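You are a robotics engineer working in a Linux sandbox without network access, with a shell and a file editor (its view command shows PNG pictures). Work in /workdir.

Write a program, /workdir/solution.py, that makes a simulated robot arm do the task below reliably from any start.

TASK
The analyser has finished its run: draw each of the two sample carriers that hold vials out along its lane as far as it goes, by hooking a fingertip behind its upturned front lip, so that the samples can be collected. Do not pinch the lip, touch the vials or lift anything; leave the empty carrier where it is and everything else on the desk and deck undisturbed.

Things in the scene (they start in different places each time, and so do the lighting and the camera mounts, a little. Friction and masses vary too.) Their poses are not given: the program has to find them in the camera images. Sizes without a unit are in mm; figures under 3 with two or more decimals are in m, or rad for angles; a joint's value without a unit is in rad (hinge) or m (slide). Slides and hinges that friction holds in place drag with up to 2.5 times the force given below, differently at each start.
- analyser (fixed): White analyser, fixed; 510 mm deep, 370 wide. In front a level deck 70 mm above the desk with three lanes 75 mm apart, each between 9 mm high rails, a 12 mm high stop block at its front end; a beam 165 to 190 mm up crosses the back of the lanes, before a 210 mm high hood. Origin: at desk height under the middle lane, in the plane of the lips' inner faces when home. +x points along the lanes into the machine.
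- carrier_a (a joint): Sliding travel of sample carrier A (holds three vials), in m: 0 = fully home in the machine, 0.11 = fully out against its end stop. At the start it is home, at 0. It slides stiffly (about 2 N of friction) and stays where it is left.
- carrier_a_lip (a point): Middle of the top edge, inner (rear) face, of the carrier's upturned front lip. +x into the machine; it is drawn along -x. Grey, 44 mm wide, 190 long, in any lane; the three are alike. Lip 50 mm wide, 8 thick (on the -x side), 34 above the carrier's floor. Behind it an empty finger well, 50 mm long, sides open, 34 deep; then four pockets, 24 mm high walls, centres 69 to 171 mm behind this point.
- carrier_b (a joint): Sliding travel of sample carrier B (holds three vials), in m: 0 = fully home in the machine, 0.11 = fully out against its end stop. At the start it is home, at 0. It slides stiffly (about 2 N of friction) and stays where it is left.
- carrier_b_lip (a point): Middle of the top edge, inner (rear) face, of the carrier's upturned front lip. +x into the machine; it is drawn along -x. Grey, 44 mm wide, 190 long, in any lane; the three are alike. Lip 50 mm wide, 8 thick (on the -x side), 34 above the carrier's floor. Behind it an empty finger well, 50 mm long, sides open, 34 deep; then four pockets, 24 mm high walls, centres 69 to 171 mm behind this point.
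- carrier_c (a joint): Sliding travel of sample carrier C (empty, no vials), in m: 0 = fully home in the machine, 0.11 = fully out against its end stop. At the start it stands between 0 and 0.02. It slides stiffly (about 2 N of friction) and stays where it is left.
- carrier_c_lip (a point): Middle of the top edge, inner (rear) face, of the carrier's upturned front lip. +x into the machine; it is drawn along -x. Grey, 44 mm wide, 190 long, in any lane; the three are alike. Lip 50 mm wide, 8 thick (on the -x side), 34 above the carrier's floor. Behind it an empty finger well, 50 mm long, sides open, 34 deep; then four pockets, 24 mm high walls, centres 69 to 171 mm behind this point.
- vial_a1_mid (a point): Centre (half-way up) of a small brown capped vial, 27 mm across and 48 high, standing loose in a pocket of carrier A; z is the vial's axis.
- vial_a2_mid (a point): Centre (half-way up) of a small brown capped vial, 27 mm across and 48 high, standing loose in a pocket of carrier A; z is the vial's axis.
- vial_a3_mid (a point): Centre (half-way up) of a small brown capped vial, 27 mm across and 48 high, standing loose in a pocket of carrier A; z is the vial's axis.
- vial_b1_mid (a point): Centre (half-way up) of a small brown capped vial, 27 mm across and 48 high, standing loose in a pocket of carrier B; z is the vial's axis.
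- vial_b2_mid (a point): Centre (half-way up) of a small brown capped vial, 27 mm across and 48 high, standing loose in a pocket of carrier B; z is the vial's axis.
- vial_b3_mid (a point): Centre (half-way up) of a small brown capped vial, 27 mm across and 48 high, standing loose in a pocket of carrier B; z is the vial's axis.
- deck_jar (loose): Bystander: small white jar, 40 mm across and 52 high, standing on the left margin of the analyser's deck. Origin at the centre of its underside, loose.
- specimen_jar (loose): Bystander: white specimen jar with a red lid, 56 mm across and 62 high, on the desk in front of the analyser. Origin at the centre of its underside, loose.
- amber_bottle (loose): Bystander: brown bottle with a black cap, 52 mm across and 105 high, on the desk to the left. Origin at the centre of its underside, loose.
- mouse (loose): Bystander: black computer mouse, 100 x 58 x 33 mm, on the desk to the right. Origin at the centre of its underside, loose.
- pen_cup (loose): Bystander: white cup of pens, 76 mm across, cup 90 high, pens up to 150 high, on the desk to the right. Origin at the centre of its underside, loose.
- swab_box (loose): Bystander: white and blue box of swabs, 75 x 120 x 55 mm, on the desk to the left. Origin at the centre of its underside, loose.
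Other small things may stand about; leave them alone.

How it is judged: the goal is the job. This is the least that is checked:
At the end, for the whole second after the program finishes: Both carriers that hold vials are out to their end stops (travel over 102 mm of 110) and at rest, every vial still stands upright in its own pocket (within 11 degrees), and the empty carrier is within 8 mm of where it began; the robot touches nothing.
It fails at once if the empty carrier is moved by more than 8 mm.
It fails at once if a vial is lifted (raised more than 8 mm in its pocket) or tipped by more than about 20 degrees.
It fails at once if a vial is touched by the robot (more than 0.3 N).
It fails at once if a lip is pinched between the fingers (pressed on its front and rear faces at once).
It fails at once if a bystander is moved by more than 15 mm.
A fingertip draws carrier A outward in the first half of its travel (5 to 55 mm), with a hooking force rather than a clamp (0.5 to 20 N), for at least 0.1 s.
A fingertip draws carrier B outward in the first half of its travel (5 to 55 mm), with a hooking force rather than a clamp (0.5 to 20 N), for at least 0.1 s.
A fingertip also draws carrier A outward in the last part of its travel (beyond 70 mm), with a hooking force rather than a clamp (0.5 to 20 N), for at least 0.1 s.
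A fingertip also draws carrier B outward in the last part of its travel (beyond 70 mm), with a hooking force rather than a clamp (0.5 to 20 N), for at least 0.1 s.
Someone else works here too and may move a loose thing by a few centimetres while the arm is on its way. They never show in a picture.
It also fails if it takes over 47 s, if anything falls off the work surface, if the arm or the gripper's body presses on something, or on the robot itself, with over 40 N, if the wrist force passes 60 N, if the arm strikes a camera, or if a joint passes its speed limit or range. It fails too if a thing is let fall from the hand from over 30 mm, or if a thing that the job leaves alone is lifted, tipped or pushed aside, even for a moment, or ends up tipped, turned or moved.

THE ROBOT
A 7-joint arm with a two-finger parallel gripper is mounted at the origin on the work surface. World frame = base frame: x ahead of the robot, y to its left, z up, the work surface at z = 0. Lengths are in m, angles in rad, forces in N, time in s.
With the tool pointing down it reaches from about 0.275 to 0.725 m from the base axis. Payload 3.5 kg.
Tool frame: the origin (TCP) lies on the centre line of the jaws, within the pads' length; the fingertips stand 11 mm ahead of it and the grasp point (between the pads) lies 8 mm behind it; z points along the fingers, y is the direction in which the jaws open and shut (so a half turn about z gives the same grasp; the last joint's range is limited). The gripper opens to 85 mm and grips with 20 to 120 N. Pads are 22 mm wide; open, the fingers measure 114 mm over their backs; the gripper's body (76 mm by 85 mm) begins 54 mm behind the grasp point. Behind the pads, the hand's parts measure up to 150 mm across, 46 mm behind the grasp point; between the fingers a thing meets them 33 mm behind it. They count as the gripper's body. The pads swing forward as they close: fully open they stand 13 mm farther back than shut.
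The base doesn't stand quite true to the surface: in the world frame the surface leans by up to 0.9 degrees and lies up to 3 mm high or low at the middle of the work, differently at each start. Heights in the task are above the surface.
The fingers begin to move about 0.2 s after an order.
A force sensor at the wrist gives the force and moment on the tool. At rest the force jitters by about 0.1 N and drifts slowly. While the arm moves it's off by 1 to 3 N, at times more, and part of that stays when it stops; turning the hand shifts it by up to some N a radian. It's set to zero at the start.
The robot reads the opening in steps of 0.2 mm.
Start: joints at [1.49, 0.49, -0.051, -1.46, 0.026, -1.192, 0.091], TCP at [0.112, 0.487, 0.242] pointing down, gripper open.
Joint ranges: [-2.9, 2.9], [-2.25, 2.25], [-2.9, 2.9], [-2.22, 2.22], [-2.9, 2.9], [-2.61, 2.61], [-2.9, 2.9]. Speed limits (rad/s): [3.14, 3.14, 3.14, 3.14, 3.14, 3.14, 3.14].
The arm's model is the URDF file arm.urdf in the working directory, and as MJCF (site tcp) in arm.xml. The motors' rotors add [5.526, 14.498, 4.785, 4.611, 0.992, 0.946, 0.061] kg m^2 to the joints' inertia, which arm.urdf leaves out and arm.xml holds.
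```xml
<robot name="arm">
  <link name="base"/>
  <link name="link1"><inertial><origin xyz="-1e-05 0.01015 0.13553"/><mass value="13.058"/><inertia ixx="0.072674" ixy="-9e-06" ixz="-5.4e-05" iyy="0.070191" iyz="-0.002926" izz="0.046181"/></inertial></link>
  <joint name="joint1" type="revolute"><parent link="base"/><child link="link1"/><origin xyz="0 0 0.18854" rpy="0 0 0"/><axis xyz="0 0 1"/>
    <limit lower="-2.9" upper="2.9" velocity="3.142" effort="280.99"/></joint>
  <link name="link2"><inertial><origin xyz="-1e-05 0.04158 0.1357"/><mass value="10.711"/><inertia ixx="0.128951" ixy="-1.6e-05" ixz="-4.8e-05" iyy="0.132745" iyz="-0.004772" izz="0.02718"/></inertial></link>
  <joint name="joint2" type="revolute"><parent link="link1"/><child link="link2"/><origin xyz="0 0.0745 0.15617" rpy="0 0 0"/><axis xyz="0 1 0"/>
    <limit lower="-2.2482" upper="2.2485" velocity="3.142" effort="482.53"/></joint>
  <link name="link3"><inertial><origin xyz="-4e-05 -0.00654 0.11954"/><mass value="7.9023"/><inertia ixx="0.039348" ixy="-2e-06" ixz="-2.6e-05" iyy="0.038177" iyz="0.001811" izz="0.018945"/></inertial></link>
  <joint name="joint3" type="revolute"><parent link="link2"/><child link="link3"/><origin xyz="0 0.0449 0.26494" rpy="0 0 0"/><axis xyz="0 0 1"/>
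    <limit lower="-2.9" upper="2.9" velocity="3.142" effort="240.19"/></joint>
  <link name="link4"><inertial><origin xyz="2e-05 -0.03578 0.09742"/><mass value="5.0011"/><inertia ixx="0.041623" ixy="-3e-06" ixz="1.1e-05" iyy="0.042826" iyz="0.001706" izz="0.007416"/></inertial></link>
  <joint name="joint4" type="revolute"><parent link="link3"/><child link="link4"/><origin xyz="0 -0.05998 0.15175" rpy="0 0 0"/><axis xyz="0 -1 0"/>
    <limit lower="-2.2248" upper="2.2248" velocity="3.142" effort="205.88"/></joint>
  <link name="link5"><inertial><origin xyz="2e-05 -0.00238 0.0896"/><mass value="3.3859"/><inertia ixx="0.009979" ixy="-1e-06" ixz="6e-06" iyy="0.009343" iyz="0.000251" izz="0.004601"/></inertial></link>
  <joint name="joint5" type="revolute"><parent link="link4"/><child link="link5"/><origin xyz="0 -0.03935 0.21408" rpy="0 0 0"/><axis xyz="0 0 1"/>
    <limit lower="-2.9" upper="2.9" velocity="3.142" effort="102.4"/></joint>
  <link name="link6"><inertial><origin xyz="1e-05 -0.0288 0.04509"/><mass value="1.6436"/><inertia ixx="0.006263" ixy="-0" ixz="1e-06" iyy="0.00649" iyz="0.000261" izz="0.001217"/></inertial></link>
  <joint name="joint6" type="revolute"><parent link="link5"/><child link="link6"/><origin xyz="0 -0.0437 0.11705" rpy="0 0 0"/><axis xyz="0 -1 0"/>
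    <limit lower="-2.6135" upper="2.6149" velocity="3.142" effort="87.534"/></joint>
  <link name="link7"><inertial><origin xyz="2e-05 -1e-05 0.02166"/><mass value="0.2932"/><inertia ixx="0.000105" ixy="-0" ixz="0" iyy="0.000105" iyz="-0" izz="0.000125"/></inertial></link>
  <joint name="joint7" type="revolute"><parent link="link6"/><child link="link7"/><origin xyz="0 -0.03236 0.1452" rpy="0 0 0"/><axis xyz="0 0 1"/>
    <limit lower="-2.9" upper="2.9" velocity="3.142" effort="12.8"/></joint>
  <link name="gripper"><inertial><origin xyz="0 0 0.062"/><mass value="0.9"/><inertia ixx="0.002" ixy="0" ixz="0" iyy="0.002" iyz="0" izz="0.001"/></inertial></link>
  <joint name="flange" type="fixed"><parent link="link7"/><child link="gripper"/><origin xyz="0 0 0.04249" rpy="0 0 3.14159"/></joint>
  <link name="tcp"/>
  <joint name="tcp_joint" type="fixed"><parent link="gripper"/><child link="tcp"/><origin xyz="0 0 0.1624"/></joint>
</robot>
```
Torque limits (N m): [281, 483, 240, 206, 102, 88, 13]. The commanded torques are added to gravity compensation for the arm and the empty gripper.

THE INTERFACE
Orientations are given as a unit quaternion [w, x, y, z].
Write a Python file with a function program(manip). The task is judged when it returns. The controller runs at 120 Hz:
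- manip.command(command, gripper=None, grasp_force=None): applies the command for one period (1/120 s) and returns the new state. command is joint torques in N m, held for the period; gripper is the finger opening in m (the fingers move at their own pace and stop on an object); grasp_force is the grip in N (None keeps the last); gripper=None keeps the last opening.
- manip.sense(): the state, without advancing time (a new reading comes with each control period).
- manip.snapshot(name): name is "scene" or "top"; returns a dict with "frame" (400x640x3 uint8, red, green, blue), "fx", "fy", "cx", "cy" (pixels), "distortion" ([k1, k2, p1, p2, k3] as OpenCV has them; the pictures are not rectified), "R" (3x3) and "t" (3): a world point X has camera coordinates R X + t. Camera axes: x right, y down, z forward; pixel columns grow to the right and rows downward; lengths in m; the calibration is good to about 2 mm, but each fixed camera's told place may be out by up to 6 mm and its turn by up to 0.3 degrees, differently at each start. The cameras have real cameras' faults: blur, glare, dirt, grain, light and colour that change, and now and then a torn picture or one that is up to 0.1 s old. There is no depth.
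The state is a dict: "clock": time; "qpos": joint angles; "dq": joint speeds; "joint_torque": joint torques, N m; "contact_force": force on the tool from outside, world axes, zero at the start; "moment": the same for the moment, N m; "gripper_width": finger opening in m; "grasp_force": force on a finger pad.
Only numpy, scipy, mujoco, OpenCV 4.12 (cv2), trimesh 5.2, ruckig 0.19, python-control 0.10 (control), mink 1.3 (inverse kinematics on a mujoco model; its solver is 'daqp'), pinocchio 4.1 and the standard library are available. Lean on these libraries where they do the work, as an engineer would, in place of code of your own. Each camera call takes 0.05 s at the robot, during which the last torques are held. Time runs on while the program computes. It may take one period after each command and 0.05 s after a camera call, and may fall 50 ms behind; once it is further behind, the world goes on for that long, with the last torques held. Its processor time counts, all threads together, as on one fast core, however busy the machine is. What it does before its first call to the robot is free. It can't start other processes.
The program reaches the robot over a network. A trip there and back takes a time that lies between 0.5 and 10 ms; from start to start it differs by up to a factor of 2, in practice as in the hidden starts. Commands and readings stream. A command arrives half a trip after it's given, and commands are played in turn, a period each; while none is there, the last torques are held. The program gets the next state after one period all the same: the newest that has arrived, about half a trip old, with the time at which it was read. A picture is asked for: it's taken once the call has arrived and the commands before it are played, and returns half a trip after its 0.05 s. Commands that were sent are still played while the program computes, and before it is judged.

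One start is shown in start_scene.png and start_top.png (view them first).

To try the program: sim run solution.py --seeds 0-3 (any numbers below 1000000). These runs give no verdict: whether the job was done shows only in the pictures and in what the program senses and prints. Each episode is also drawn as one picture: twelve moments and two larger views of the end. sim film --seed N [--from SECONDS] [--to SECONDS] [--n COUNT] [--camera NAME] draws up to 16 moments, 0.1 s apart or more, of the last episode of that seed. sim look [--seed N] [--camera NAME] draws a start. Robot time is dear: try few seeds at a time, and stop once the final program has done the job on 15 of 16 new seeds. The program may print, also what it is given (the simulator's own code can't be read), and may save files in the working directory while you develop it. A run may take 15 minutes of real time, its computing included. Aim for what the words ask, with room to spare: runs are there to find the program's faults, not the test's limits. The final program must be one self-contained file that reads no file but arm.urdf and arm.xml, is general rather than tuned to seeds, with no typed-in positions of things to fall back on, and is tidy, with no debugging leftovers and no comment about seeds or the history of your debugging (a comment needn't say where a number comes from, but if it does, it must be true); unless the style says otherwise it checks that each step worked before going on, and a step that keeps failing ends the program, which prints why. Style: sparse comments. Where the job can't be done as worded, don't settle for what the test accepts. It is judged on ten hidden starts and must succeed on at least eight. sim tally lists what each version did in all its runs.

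View /workdir/start_scene.png

View /workdir/start_top.png

```bash
cd /workdir; ls -la; cat arm.xml; sim --help; sim run --help; sim look --help; nproc
```

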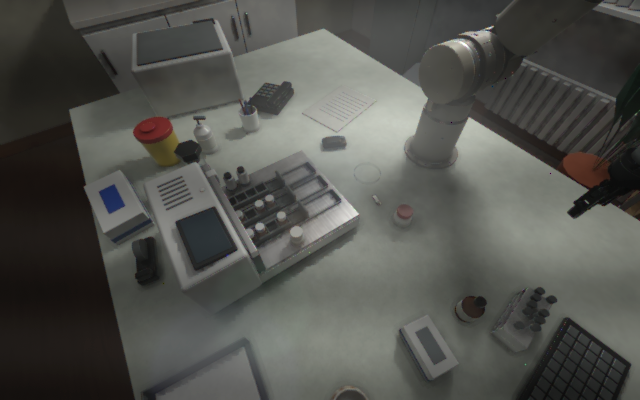

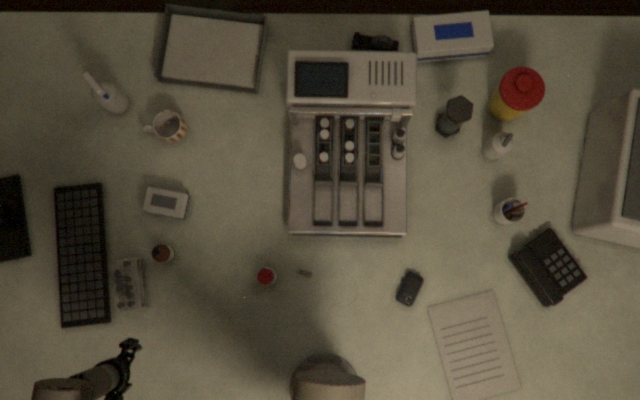

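```text
total 628
drwxr-xr-x  3 agent agent   4096 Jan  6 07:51 .
drwxr-xr-x 23 root  root    4096 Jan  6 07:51 ..
-rw-r--r--  1 agent agent   3506 Jan  1  1970 arm.urdf
-rw-r--r--  1 agent agent   2442 Jan  1  1970 arm.xml
drwxr-xr-x  2 agent agent   4096 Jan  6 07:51 pics
-rw-r--r--  1 agent agent 268751 Jan  1  1970 start_scene.png
-rw-r--r--  1 agent agent 351437 Jan  1  1970 start_top.png
<mujoco model="arm">
  <compiler angle="radian" eulerseq="XYZ"/>
  <worldbody>
    <body name="link1" pos="0 0 0.18854" euler="0 0 0">
      <joint name="joint1" axis="0 0 1" range="-2.9 2.9" armature="5.53"/>
      <inertial pos="-1e-05 0.01015 0.13553" mass="13.058" fullinertia="0.072674 0.070191 0.046181 -9e-06 -5.4e-05 -0.002926"/>
      <body name="link2" pos="0 0.0745 0.15617" euler="0 0 0">
        <joint name="joint2" axis="0 1 0" range="-2.2482 2.2485" armature="14.5"/>
        <inertial pos="-1e-05 0.04158 0.1357" mass="10.711" fullinertia="0.128951 0.132745 0.02718 -1.6e-05 -4.8e-05 -0.004772"/>
        <body name="link3" pos="0 0.0449 0.26494" euler="0 0 0">
          <joint name="joint3" axis="0 0 1" range="-2.9 2.9" armature="4.78"/>
          <inertial pos="-4e-05 -0.00654 0.11954" mass="7.9023" fullinertia="0.039348 0.038177 0.018945 -2e-06 -2.6e-05 0.001811"/>
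          <body name="link4" pos="0 -0.05998 0.15175" euler="0 0 0">
            <joint name="joint4" axis="0 -1 0" range="-2.2248 2.2248" armature="4.61"/>
            <inertial pos="2e-05 -0.03578 0.09742" mass="5.0011" fullinertia="0.041623 0.042826 0.007416 -3e-06 1.1e-05 0.001706"/>
            <body name="link5" pos="0 -0.03935 0.21408" euler="0 0 0">
              <joint name="joint5" axis="0 0 1" range="-2.9 2.9" armature="0.992"/>
              <inertial pos="2e-05 -0.00238 0.0896" mass="3.3859" fullinertia="0.009979 0.009343 0.004601 -1e-06 6e-06 0.000251"/>
              <body name="link6" pos="0 -0.0437 0.11705" euler="0 0 0">
                <joint name="joint6" axis="0 -1 0" range="-2.6135 2.6149" armature="0.946"/>
                <inertial pos="1e-05 -0.0288 0.04509" mass="1.6436" fullinertia="0.006263 0.00649 0.001217 -0 1e-06 0.000261"/>
                <body name="link7" pos="0 -0.03236 0.1452" euler="0 0 0">
                  <joint name="joint7" axis="0 0 1" range="-2.9 2.9" armature="0.0614"/>
                  <inertial pos="2e-05 -1e-05 0.02166" mass="0.2932" fullinertia="0.000105 0.000105 0.000125 -0 0 -0"/>
                  <body name="gripper" pos="0 0 0.04249" euler="0 0 3.14159">
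                    <inertial pos="0 0 0.062" mass="0.9" diaginertia="0.002 0.002 0.001"/>
                    <site name="tcp" pos="0 0 0.1624"/>
                  </body>
                </body>
              </body>
            </body>
          </body>
        </body>
      </body>
    </body>
  </worldbody>
</mujoco>usage: sim [-h] {run,look,film,tally} ...

positional arguments:
  {run,look,film,tally}

options:
  -h, --help            show this help message and exit
usage: sim run [-h] [--seeds SEEDS] [--film] program

positional arguments:
  program

options:
  -h, --help     show this help message and exit
  --seeds SEEDS
  --film
usage: sim look [-h] [--seed SEED] [--camera CAMERA]

options:
  -h, --help       show this help message and exit
  --seed SEED
  --camera CAMERA
4
```

```bash
cd /workdir; mkdir -p data dev; cat > dev/grab.py <<'E'
import numpy as np, pickle, time, os
def program(manip):
    s=manip.sense(); print(s)
    out={'scene':[], 'top':[]}
    for i in range(5):
        for n in out:
            out[n].append(manip.snapshot(n))
    print(manip.sense())
    k=len(os.listdir('/workdir/data'))
    pickle.dump(out,open('/workdir/data/g%02d.pkl'%k,'wb'))
    for n in out: print({a:b for a,b in out[n][0].items() if a!='frame'})
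E
time sim run dev/grab.py --seeds 0-0; ls pics data; sim look --seed 1
```

```text
seed 0: ran (1.83 s)
  peaks (forces smoothed over 0.04 s; joint_speed as a share of its limit): {'wrist_N': 0.92, 'joint_speed': 0.02}
  printed:
    {'clock': 0.0, 'qpos': array([ 1.49036222,  0.49808391, -0.04922751, -1.46637327,  0.02669173,
           -1.19229522,  0.09113231]), 'dq': array([-6.82402035e-04, -2.82677311e-04, -5.62164221e-04, -2.16584046e-05,
            3.19875699e-04,  1.04395021e-03,  1.04207032e-04]), 'joint_torque': array([ 8.70369209e-02, -6.77883540e+01, -6.52363614e+00,  2.23275688e+01,
           -1.97100953e+00, -7.50118450e-02,  8.52428907e-03]), 'contact_force': array([0., 0., 0.]), 'moment': array([-0.00200417, -0.00129637, -0.00301459]), 'grasp_force': 0.0, 'gripper_width': 0.085459}
    {'clock': 0.5333, 'qpos': array([ 1.49037118,  0.49814005, -0.04925273, -1.46643394,  0.02670134,
           -1.19224704,  0.09112818]), 'dq': array([ 1.22432606e-04, -2.21262860e-05, -7.97150155e-04,  2.12350672e-04,
           -6.52599509e-04,  3.96921984e-04,  3.53101067e-04]), 'joint_torque': array([ 9.38411497e-02, -6.50842830e+01, -7.09696688e+00,  2.20721920e+01,
           -1.98532718e+00, -6.39649990e-02,  2.06724473e-04]), 'contact_force': array([-0.12313278,  0.08491036, -0.01063273]), 'moment': array([-0.00370973, -0.00099903, -0.00042417]), 'grasp_force': 0.0, 'gripper_width': 0.085459}
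    {'fx': 276.8148148148148, 'fy': 276.8148148148148, 'cx': 319.5, 'cy': 199.5, 'distortion': array([ 0.001 , -0.0002,  0.    ,  0.    ,  0.    ]), 'R': array([[-0.8373411 ,  0.54653363,  0.01268358],
           [ 0.43333093,  0.67769143, -0.59410321],
           [-0.33329293, -0.49197085, -0.80428882]]), 't': array([ 0.44095386, -0.17045679,  1.13516901])}
    {'fx': 504.2222222222223, 'fy': 504.2222222222223, 'cx': 333.5, 'cy': 211.38888888888889, 'distortion': array([-0.0024,  0.    ,  0.    ,  0.    ,  0.    ]), 'R': array([[-0.00731922, -0.99994628, -0.0073389 ],
           [-0.98843261,  0.00834634, -0.15143091],
           [ 0.15148403,  0.00614565, -0.9884406 ]]), 't': array([-0.01846808,  0.54569073,  1.48467988])}
1 run
data:
g00.pkl

pics:
picture: /workdir/pics/look_1.png

real	0m18.545s
user	0m0.077s
sys	0m0.020s
```

```bash
cd /workdir; time sim run dev/grab.py --seeds 1-7 | grep -v -E "^\s+(-|[0-9]|\{'clock)" | head -80; ls pics data
cat > dev/show.py <<'E'
import pickle,sys,glob,cv2,numpy as np
def ortho(im,s,z,x0=.3,x1=.9,y0=-.3,y1=.3,res=.001):
    X,Y=np.meshgrid(np.arange(x1,x0,-res),np.arange(y1,y0,-res),indexing='ij')
    P=np.stack([X,Y,X*0+z],-1)@s['R'].T+s['t']
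    u=P[...,0]/P[...,2]*s['fx']+s['cx'];v=P[...,1]/P[...,2]*s['fy']+s['cy']
    return cv2.remap(im,u.astype('f'),v.astype('f'),cv2.INTER_CUBIC)
if __name__=='__main__':
  for n in('top','scene'):
    T=[]
    for f in sorted(glob.glob('data/g*.pkl'))[:8]:
        d=pickle.load(open(f,'rb'))[n]
        im=np.median([s['frame'] for s in d],0).astype('f')
        o=ortho(im,d[0],.08,.35,.9,-.25,.25);o=np.clip(o/np.percentile(o,99.5)*255,0,255).astype('u1')
        T.append(o[...,::-1])
    cv2.imwrite(f'pics/o_{n}.png',np.vstack([np.hstack(T[:4]),np.hstack(T[4:8])]))
E
python3 dev/show.py
```

View /workdir/pics/o_top.png

View /workdir/pics/o_scene.png

View /workdir/pics/look_1.png

```text
seed 1: ran (1.82 s)
  peaks (forces smoothed over 0.04 s; joint_speed as a share of its limit): {'wrist_N': 0.92, 'joint_speed': 0.02}
  printed:
    {'fx': 276.8148148148148, 'fy': 276.8148148148148, 'cx': 319.5, 'cy': 199.5, 'distortion': array([ 0.001 , -0.0002,  0.    ,  0.    ,  0.    ]), 'R': array([[-0.81572419,  0.57825695,  0.01459299],
           [ 0.45310892,  0.65445803, -0.60529083],
           [-0.35956412, -0.48713816, -0.79587063]]), 't': array([ 0.42656637, -0.19345272,  1.10640725])}
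    {'fx': 504.2222222222223, 'fy': 504.2222222222223, 'cx': 333.5, 'cy': 211.38888888888889, 'distortion': array([-0.0024,  0.    ,  0.    ,  0.    ,  0.    ]), 'R': array([[-2.00000422e-02, -9.99792648e-01, -3.82873200e-03],
           [-9.89082609e-01,  2.03447196e-02, -1.45950970e-01],
           [ 1.45998601e-01,  8.67906670e-04, -9.89284416e-01]]), 't': array([0.00499428, 0.54194137, 1.50816299])}
seed 2: ran (1.83 s)
  peaks (forces smoothed over 0.04 s; joint_speed as a share of its limit): {'wrist_N': 0.92, 'joint_speed': 0.02}
  printed:
    {'fx': 276.8148148148148, 'fy': 276.8148148148148, 'cx': 319.5, 'cy': 199.5, 'distortion': array([ 0.001 , -0.0002,  0.    ,  0.    ,  0.    ]), 'R': array([[-0.82854345,  0.55980022, -0.01180993],
           [ 0.45003017,  0.65323026, -0.60890317],
           [-0.33314952, -0.50981755, -0.79315664]]), 't': array([ 0.45902311, -0.18187985,  1.12945006])}
    {'fx': 504.2222222222223, 'fy': 504.2222222222223, 'cx': 333.5, 'cy': 211.38888888888889, 'distortion': array([-0.0024,  0.    ,  0.    ,  0.    ,  0.    ]), 'R': array([[ 0.01442942, -0.99983294,  0.01121979],
           [-0.98727493, -0.0160236 , -0.15821331],
           [ 0.15836666, -0.00879409, -0.98734121]]), 't': array([-0.03007678,  0.54853523,  1.50462648])}
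seed 3: ran (1.82 s)
  peaks (forces smoothed over 0.04 s; joint_speed as a share of its limit): {'wrist_N': 0.91, 'joint_speed': 0.02}
  printed:
    {'fx': 276.8148148148148, 'fy': 276.8148148148148, 'cx': 319.5, 'cy': 199.5, 'distortion': array([ 0.001 , -0.0002,  0.    ,  0.    ,  0.    ]), 'R': array([[-0.82630325,  0.56301457, -0.01541208],
           [ 0.45918743,  0.65757216, -0.59728198],
           [-0.3261439 , -0.50061307, -0.80188323]]), 't': array([ 0.45596201, -0.18860549,  1.11804603])}
    {'fx': 504.2222222222223, 'fy': 504.2222222222223, 'cx': 333.5, 'cy': 211.38888888888889, 'distortion': array([-0.0024,  0.    ,  0.    ,  0.    ,  0.    ]), 'R': array([[ 0.02332335, -0.99969548, -0.00806091],
           [-0.98895896, -0.02189107, -0.1465638 ],
           [ 0.14634271,  0.01139027, -0.98916837]]), 't': array([-0.00954944,  0.52382653,  1.50867569])}
seed 4: ran (1.82 s)
  peaks (forces smoothed over 0.04 s; joint_speed as a share of its limit): {'wrist_N': 0.91, 'joint_speed': 0.02}
  printed:
    {'fx': 276.8148148148148, 'fy': 276.8148148148148, 'cx': 319.5, 'cy': 199.5, 'distortion': array([ 0.001 , -0.0002,  0.    ,  0.    ,  0.    ]), 'R': array([[-0.80751822,  0.58984025,  0.00167451],
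           [ 0.45872598,  0.62979635, -0.62683892],
           [-0.37078942, -0.50541571, -0.77914707]]), 't': array([ 0.41053495, -0.18308692,  1.15633367])}
    {'fx': 504.2222222222223, 'fy': 504.2222222222223, 'cx': 333.5, 'cy': 211.38888888888889, 'distortion': array([-0.0024,  0.    ,  0.    ,  0.    ,  0.    ]), 'R': array([[ 0.01181173, -0.99990132, -0.00760482],
           [-0.98846252, -0.0105274 , -0.15109936],
           [ 0.15100439,  0.00930182, -0.98848933]]), 't': array([-0.00925311,  0.54584702,  1.51185075])}
seed 5: ran (1.82 s)
  peaks (forces smoothed over 0.04 s; joint_speed as a share of its limit): {'wrist_N': 0.92, 'joint_speed': 0.02}
  printed:
    {'fx': 276.8148148148148, 'fy': 276.8148148148148, 'cx': 319.5, 'cy': 199.5, 'distortion': array([ 0.001 , -0.0002,  0.    ,  0.    ,  0.    ]), 'R': array([[-0.85554615,  0.5172377 ,  0.0224932 ],
           [ 0.40361319,  0.69355337, -0.59672449],
           [-0.32424864, -0.50144678, -0.80213088]]), 't': array([ 0.47455331, -0.15195041,  1.11161683])}
    {'fx': 504.2222222222223, 'fy': 504.2222222222223, 'cx': 333.5, 'cy': 211.38888888888889, 'distortion': array([-0.0024,  0.    ,  0.    ,  0.    ,  0.    ]), 'R': array([[-1.60953678e-02, -9.99870388e-01, -3.82642062e-04],
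           [-9.88828984e-01,  1.59743427e-02, -1.48196025e-01],
           [ 1.48182929e-01, -2.00690196e-03, -9.88957932e-01]]), 't': array([-0.01134957,  0.53466209,  1.49606416])}
seed 6: ran (1.83 s)
  peaks (forces smoothed over 0.04 s; joint_speed as a share of its limit): {'wrist_N': 0.92, 'joint_speed': 0.02}
  printed:
    {'fx': 276.8148148148148, 'fy': 276.8148148148148, 'cx': 319.5, 'cy': 199.5, 'distortion': array([ 0.001 , -0.0002,  0.    ,  0.    ,  0.    ]), 'R': array([[-0.82690805,  0.56223937,  0.01048671],
           [ 0.44560862,  0.66652162, -0.59764697],
           [-0.34301027, -0.48952612, -0.8016908 ]]), 't': array([ 0.43635206, -0.18451332,  1.13209496])}
    {'fx': 504.2222222222223, 'fy': 504.2222222222223, 'cx': 333.5, 'cy': 211.38888888888889, 'distortion': array([-0.0024,  0.    ,  0.    ,  0.    ,  0.    ]), 'R': array([[ 1.26792429e-02, -9.99919033e-01,  1.07927464e-03],
           [-9.91556471e-01, -1.27124961e-02, -1.29050991e-01],
           [ 1.29054262e-01,  5.66107106e-04, -9.91637372e-01]]), 't': array([-0.03299719,  0.54910462,  1.50802517])}
seed 7: ran (1.82 s)
  peaks (forces smoothed over 0.04 s; joint_speed as a share of its limit): {'wrist_N': 0.92, 'joint_speed': 0.02}
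  printed:
    {'fx': 276.8148148148148, 'fy': 276.8148148148148, 'cx': 319.5, 'cy': 199.5, 'distortion': array([ 0.001 , -0.0002,  0.    ,  0.    ,  0.    ]), 'R': array([[-0.83381567,  0.55188969, -0.0130076 ],
           [ 0.44719675,  0.66145116, -0.60207759],
           [-0.32367652, -0.50783869, -0.79833162]]), 't': array([ 0.45742941, -0.17234975,  1.08626925])}
    {'fx': 504.2222222222223, 'fy': 504.2222222222223, 'cx': 333.5, 'cy': 211.38888888888889, 'distortion': array([-0.0024,  0.    ,  0.    ,  0.    ,  0.    ]), 'R': array([[ 0.02966464, -0.99935525, -0.02022613],
           [-0.98513855, -0.02580578, -0.16981196],
           [ 0.16918052,  0.02496295, -0.9852689 ]]), 't': array([-0.01392574,  0.54071649,  1.4822884 ])}
7 run
data:
g00.pkl
g01.pkl
g02.pkl
g03.pkl
g04.pkl
g05.pkl
g06.pkl
g07.pkl

pics:
look_1.png

real	0m43.384s
user	0m0.079s
sys	0m0.034s
```

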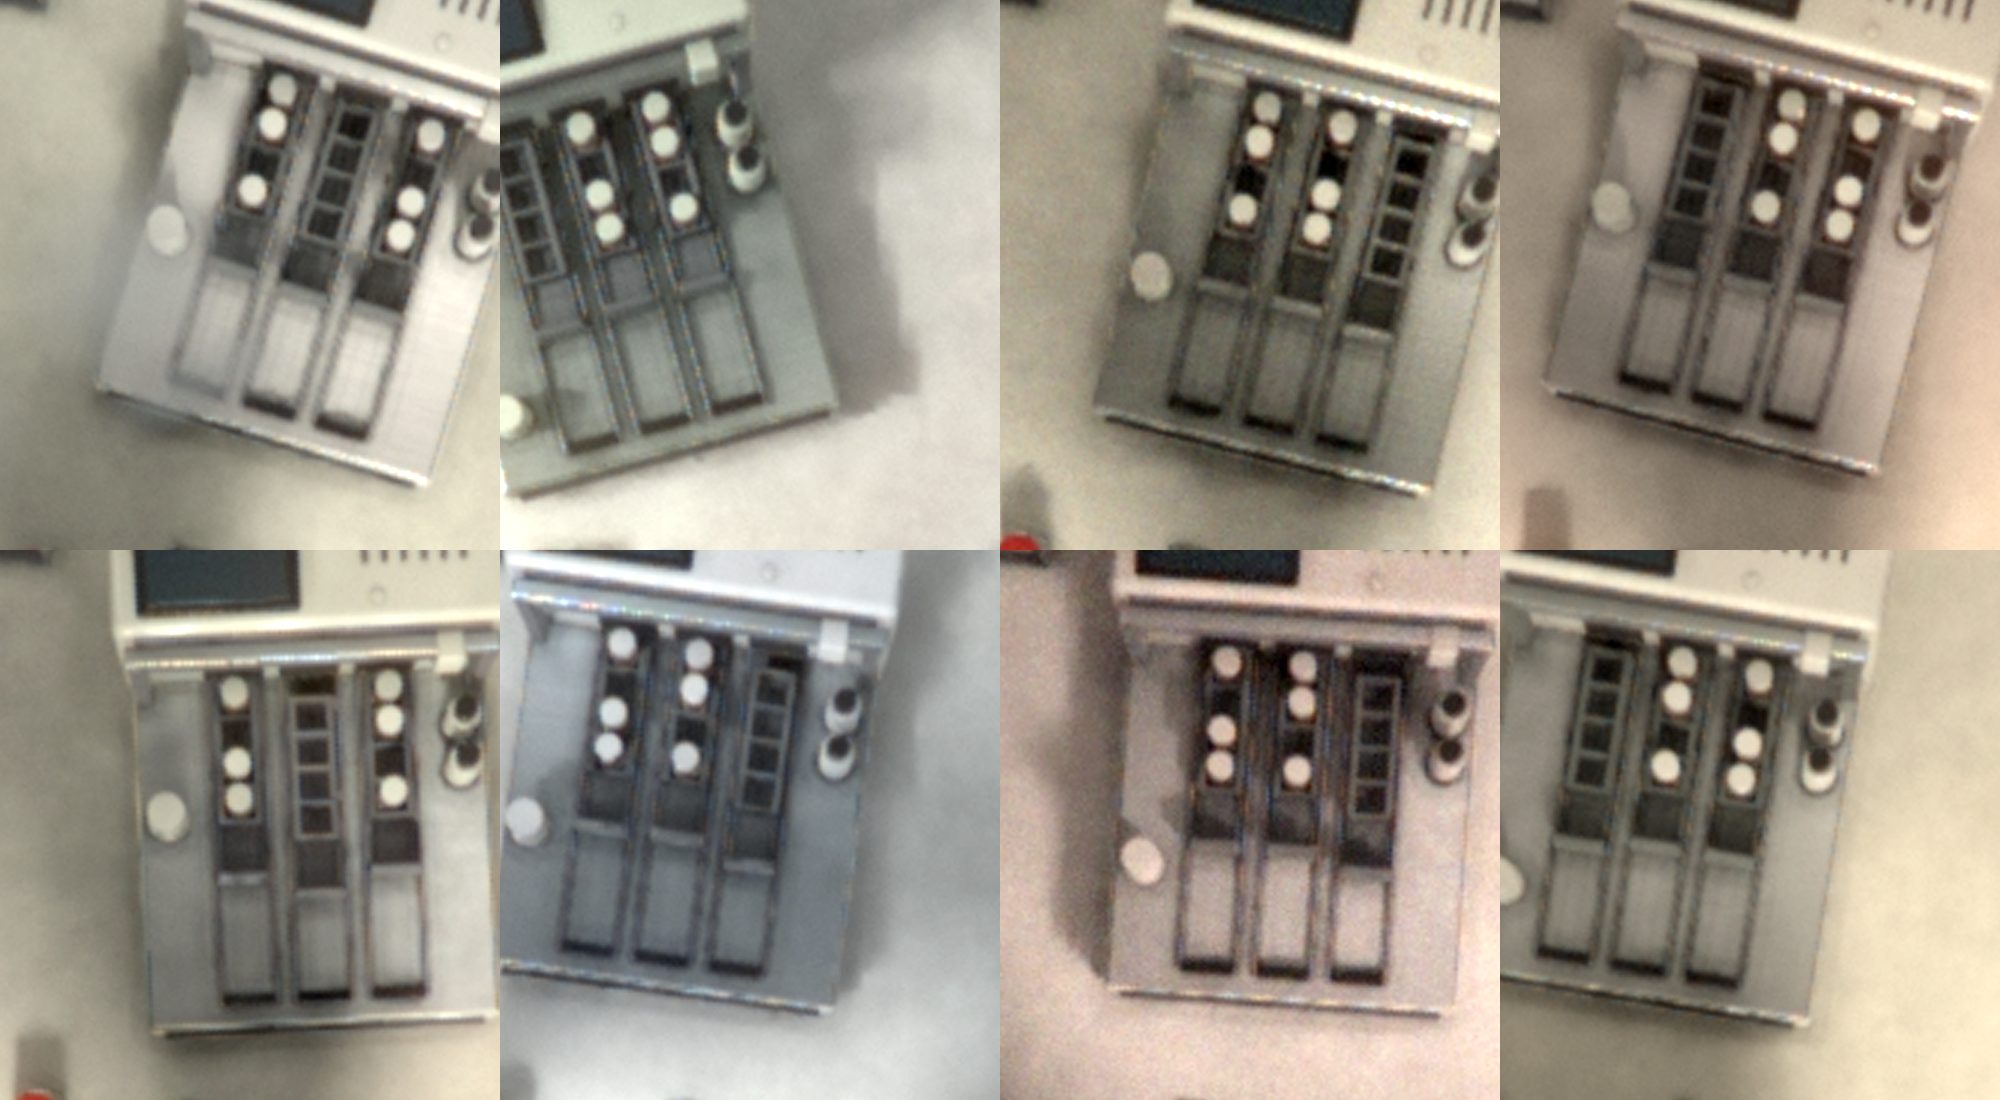

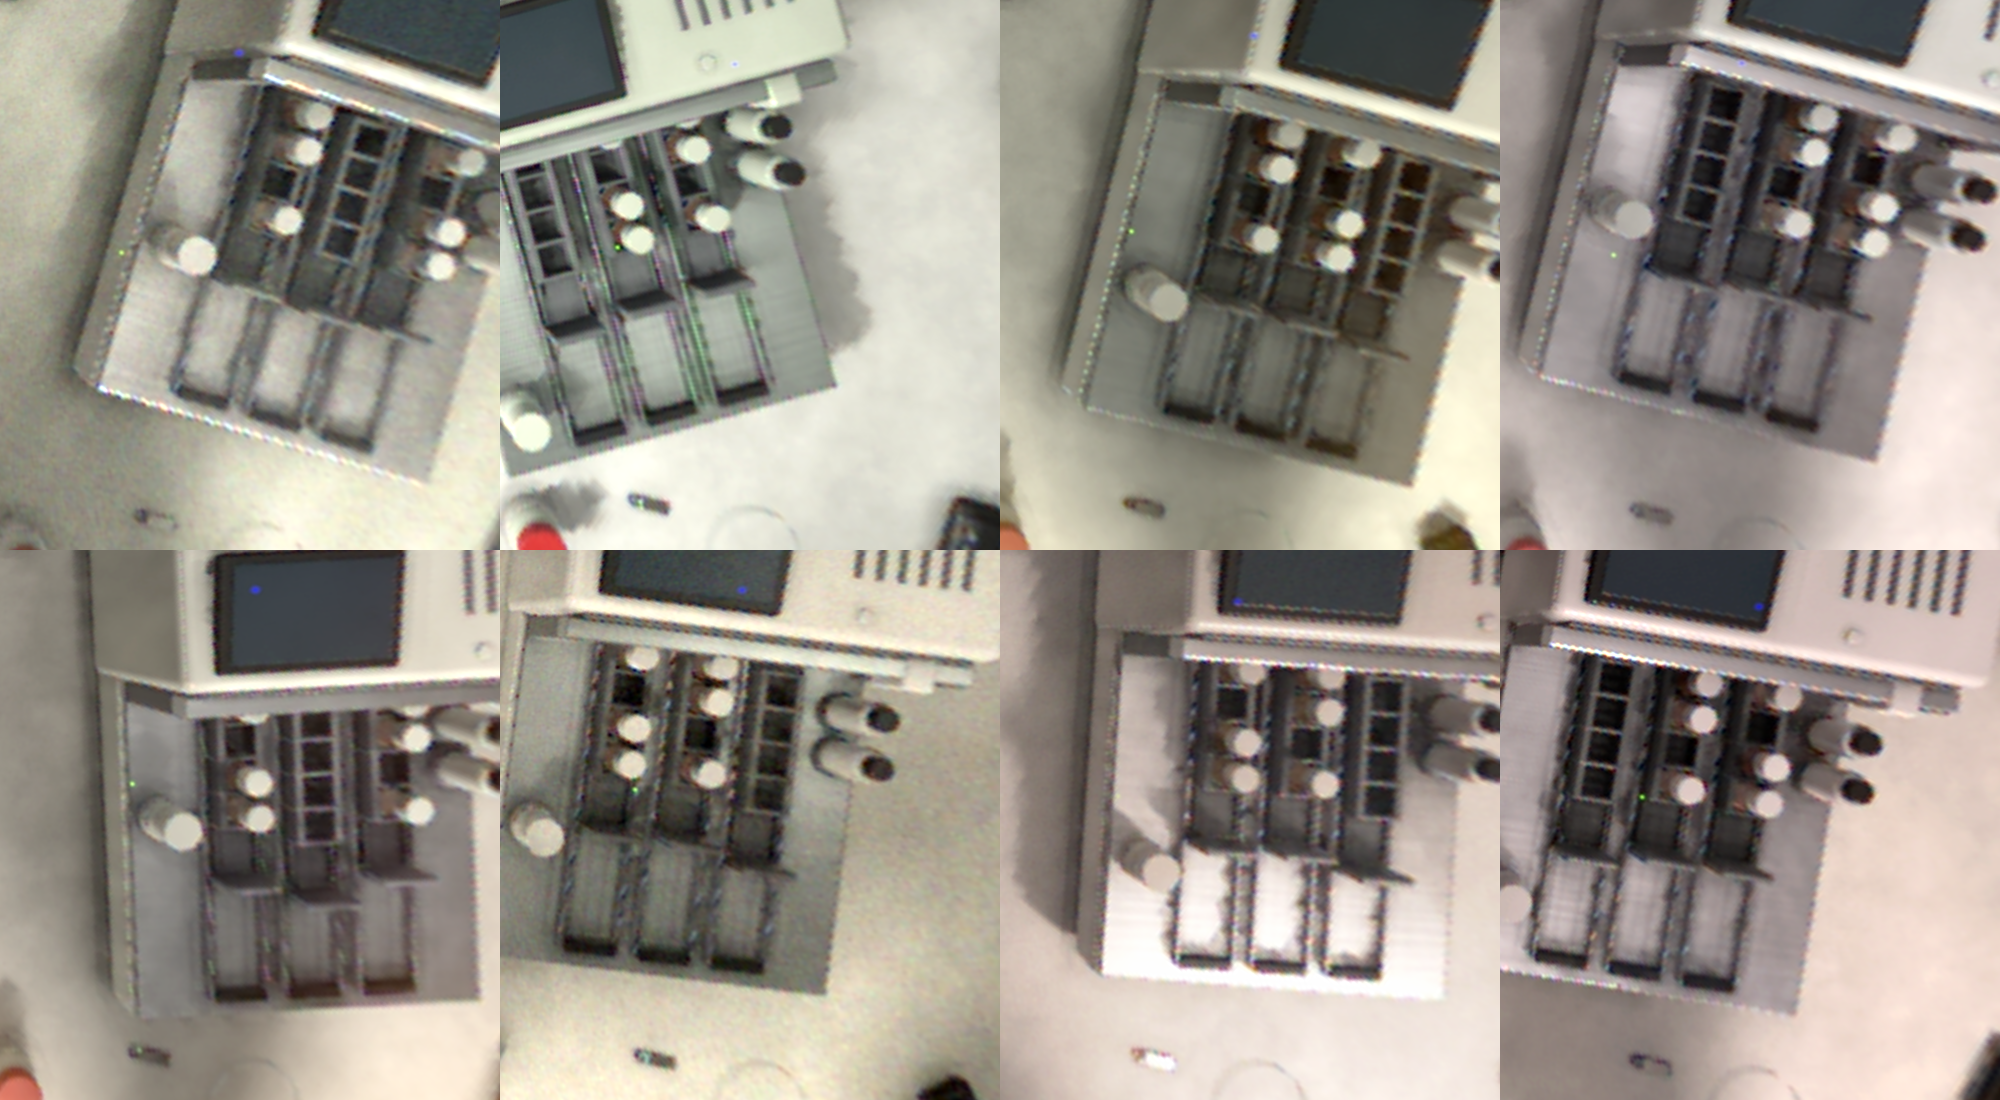

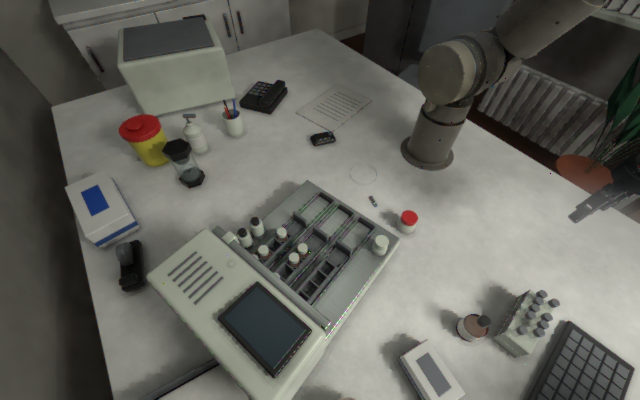

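```bash
cd /workdir; cat > dev/per.py <<'E'
import itertools
import cv2, numpy as np
from scipy.optimize import least_squares

LANES = np.array([-0.075, 0.0, 0.075])
POCKETS = np.linspace(0.069, 0.171, 4)
DECK_Z = 0.070
CAP_Z = 0.124
CELL = 0.002

def place(pose, local):
    c, s = np.cos(pose[2]), np.sin(pose[2])
    return np.asarray(local) @ np.array([[c, s], [-s, c]]) + pose[:2]

class View:
    def __init__(self, shots):
        self.cal = shots[0]
        frames = np.median([cv2.cvtColor(s["frame"], cv2.COLOR_RGB2GRAY) for s in shots], axis=0)
        self.grey = frames.astype(np.float32)
        self.eye = -self.cal["R"].T @ self.cal["t"]
    def sample(self, xy, z):
        c = self.cal
        p = xy @ c["R"][:, :2].T + z * c["R"][:, 2] + c["t"]
        u, v = p[..., 0] / p[..., 2], p[..., 1] / p[..., 2]
        k1, k2, p1, p2, k3 = c["distortion"]
        r2 = u * u + v * v
        k = 1 + r2 * (k1 + r2 * (k2 + r2 * k3))
        col = c["fx"] * (u * k + 2 * p1 * u * v + p2 * (r2 + 2 * u * u)) + c["cx"]
        row = c["fy"] * (v * k + 2 * p2 * u * v + p1 * (r2 + 2 * v * v)) + c["cy"]
        return cv2.remap(self.grey, col.astype(np.float32), row.astype(np.float32), cv2.INTER_LINEAR, borderMode=cv2.BORDER_REPLICATE)
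    def caps(self, n=40):
        grid = np.stack(np.meshgrid(np.arange(0.25, 1.0, CELL), np.arange(-0.5, 0.5, CELL), indexing="ij"), -1)
        plan = self.sample(grid, CAP_Z)
        r = np.hypot(*np.mgrid[-12:13, -12:13]) * CELL
        disc, ring = (r < 0.0125)*1., ((r > 0.0155) & (r < 0.020))*1.
        disc/=disc.sum(); ring/=ring.sum()
        a=cv2.filter2D(plan,-1,disc); b=cv2.filter2D(plan,-1,ring)
        resp=(a-b)/(a+10)
        resp=cv2.GaussianBlur(resp,(0,0),.8)
        i,j=np.nonzero((resp==cv2.dilate(resp,np.ones((9,9))))&(resp>.05))
        k=(i>0)&(j>0)&(i<resp.shape[0]-1)&(j<resp.shape[1]-1); i,j=i[k],j[k]
        o=np.argsort(-resp[i,j])[:n]; i,j=i[o],j[o]
        sub=lambda m,c,p:.5*(m-p)/(m-2*c+p-1e-9)
        d=np.stack([sub(resp[i-1,j],resp[i,j],resp[i+1,j]),sub(resp[i,j-1],resp[i,j],resp[i,j+1])],-1)
        return grid[i,j]+d*CELL,resp[i,j]
SLOTS=np.array([[x,y] for y in LANES for x in POCKETS])
def fit(local,pts):
    a,b=local-local.mean(0),pts-pts.mean(0)
    yaw=np.arctan2(np.sum(a[:,0]*b[:,1]-a[:,1]*b[:,0]),np.sum(a*b))
    return np.r_[pts.mean(0)-place(np.r_[0,0,yaw],local.mean(0)),yaw]
E
cat > dev/t1.py <<'E'
import sys;sys.path.insert(0,'dev')
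from per import *
import pickle,glob
np.set_printoptions(precision=1,suppress=True,linewidth=200)
for f in sorted(glob.glob('data/g*.pkl')):
    d=pickle.load(open(f,'rb'));T=View(d['top']);S=View(d['scene'])
    p,r=T.caps();q,s=S.caps()
    print(f,T.eye*1e3,S.eye*1e3);print((r[:12]*100).round())
    for a,b in zip(p[:8],r):
        k=np.argmin(np.linalg.norm(q-a,axis=1));print('  ',a*1e3,round(b,2),(q[k]-a)*1e3,round(s[k],2),k)
E
python3 dev/t1.py
```

```text
data/g00.pkl [ 314.3  -32.1 1550. ] [821.4 433.  806.1]
[54. 53. 51. 50. 50. 50. 31. 31. 30. 30. 30. 28.]
   [ 688.2 -157. ] 0.54 [-10.5  -5.5] 0.48 2
   [762.8 -22.1] 0.53 [-9.7 -6.4] 0.51 0
   [699.   -3.2] 0.51 [-11.   -6.3] 0.5 1
   [ 654.7 -146.6] 0.5 [-9.4 -5.5] 0.38 4
   [796.4 -32.2] 0.5 [-11.4  -6.1] 0.42 3
   [ 751.5 -176.1] 0.5 [-10.9  -3.9] 0.37 5
   [865.7 -41.6] 0.31 [-21.2  -5.4] 0.29 12
   [855.9 -74. ] 0.31 [-23.8 -12.8] 0.31 8
data/g01.pkl [ 315.9   -7.3 1571.1] [833.4 418.9 757.2]
[55. 54. 53. 51. 50. 50. 37. 37. 31. 31. 31. 30.]
   [780.3  91.6] 0.55 [ 7.1 -6.2] 0.24 14
   [682.2  64.5] 0.54 [ 9.6 -1.3] 0.44 3
   [759.8 164.6] 0.53 [ 6.2 -6.6] 0.26 8
   [695.3 146.4] 0.51 [ 8.7 -5. ] 0.56 0
   [661.8 136.4] 0.5 [ 9.7 -4.5] 0.47 2
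   [745.8  82.5] 0.5 [ 9.6 -2.8] 0.52 1
   [710.8   7.7] 0.37 [28.8 19. ] 0.34 5
   [754.   20.5] 0.37 [-14.3   6.2] 0.34 5
data/g02.pkl [ 303.7   -8.1 1572.7] [838.4 437.7 790.5]
[55. 55. 55. 53. 53. 52. 34. 33. 33. 32. 31. 28.]
   [695.1 -73.2] 0.55 [-8.7  6.9] 0.57 0
   [680.4   7.2] 0.55 [-8.7  6.1] 0.56 1
   [745.3  -8.5] 0.55 [-8.2  5.9] 0.56 2
   [759.4 -89.5] 0.53 [-10.5   9.1] 0.41 4
   [661.  -64.6] 0.53 [-7.4  7.8] 0.54 3
   [779.4 -16.9] 0.52 [-10.7   6.1] 0.37 5
   [855.9  10.9] 0.34 [ 5.9 -4.4] 0.24 20
   [860.3  28.5] 0.33 [  1.6 -22. ] 0.24 20
data/g03.pkl [ 311.4  -17.6 1576.9] [844.3 457.6 785.5]
[56. 53. 53. 52. 51. 50. 33. 32. 32. 32. 32. 30.]
   [698.7 -95.7] 0.56 [ 3.5 -0.8] 0.5 2
   [ 761.8 -112.9] 0.53 [3.2 0.9] 0.39 5
   [748.2 -31.9] 0.53 [ 4.6 -0.5] 0.57 0
   [683.2 -15.1] 0.52 [ 3.1 -1.6] 0.52 1
   [664.4 -86.6] 0.51 [ 4.2 -1.3] 0.43 4
   [782.1 -40.9] 0.5 [2.2 1.1] 0.45 3
   [879.8  67. ] 0.33 [-10.   -2.8] 0.25 32
   [873.8  42.8] 0.32 [-4.  21.4] 0.25 32
data/g04.pkl [ 297.5  -15.3 1569. ] [828.  427.  790.9]
[52. 49. 49. 48. 47. 45. 31. 30. 29. 29. 26. 26.]
   [676.6  12.5] 0.52 [1.  6.7] 0.51 2
   [ 649.8 -139.5] 0.49 [0.7 8.4] 0.41 3
   [ 717.1 -135.8] 0.49 [1.2 6.9] 0.51 1
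   [641.2  10.4] 0.48 [1.7 6.5] 0.51 0
   [ 751.9 -134.7] 0.47 [-1.8  7.5] 0.26 15
   [743.6  15.2] 0.45 [-1.   8.1] 0.29 8
   [807.9  70.9] 0.31 [-6.3  1.9] 0.21 28
   [812.6 -29.8] 0.3 [-38.3  -1.7] 0.28 11
data/g05.pkl [ 306.8  -16.9 1558.8] [827.8 417.3 790.3]
[53. 53. 52. 51. 50. 50. 31. 31. 31. 30. 30. 30.]
   [725.8 132.2] 0.53 [2.9 2.2] 0.54 0
   [691.  137.4] 0.53 [3.3 0.8] 0.51 1
   [792.4 123.8] 0.52 [-0.5  3.9] 0.37 4
   [682.1  62.5] 0.51 [ 3. -0.] 0.49 3
   [782.3  49.3] 0.5 [2.5 2.7] 0.28 9
   [747.5  54.2] 0.5 [4.6 2.3] 0.5 2
   [673.3 -81.1] 0.31 [20.6 15. ] 0.2 35
   [716.2 -86.9] 0.31 [ -2.1 -10.4] 0.22 30
data/g06.pkl [ 350.3  -26.9 1566.3] [831.4 431.8 792.7]
[59. 59. 57. 57. 54. 54. 35. 35. 34. 33. 33. 31.]
   [709.9  27.2] 0.59 [5.2 1.9] 0.49 2
   [771.4 -51.8] 0.59 [6.7 2.1] 0.34 4
   [670.5 -46.2] 0.57 [5.6 2.2] 0.52 1
   [775.6  22.2] 0.57 [7.1 2.5] 0.29 9
   [674.7  28.7] 0.54 [6.1 1.5] 0.44 3
   [736.6 -50.8] 0.54 [6.3 2.2] 0.53 0
   [844.6  44.3] 0.35 [-19.   -4.6] 0.27 17
   [846.5  76.3] 0.35 [-16.3  -7.6] 0.28 14
data/g07.pkl [ 282.3  -37.  1552. ] [810.1 413.2 769.4]
[58. 55. 54. 52. 52. 51. 34. 34. 34. 33. 33. 32.]
   [695.4   2. ] 0.58 [-4.7  0.6] 0.54 1
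   [773.7  65.1] 0.55 [-5.5  0.4] 0.39 5
   [672.9  81.1] 0.54 [-4.1  1.4] 0.53 2
   [738.8  70.3] 0.52 [-3.5  0.6] 0.57 0
   [659.4   8.3] 0.52 [-3.1  2.1] 0.43 3
   [759.4  -9.5] 0.51 [-7.5  2.6] 0.39 4
   [858.6 159.6] 0.34 [-24.8   6.4] 0.32 14
   [860.6 171. ] 0.34 [16.1 19.7] 0.29 24
```

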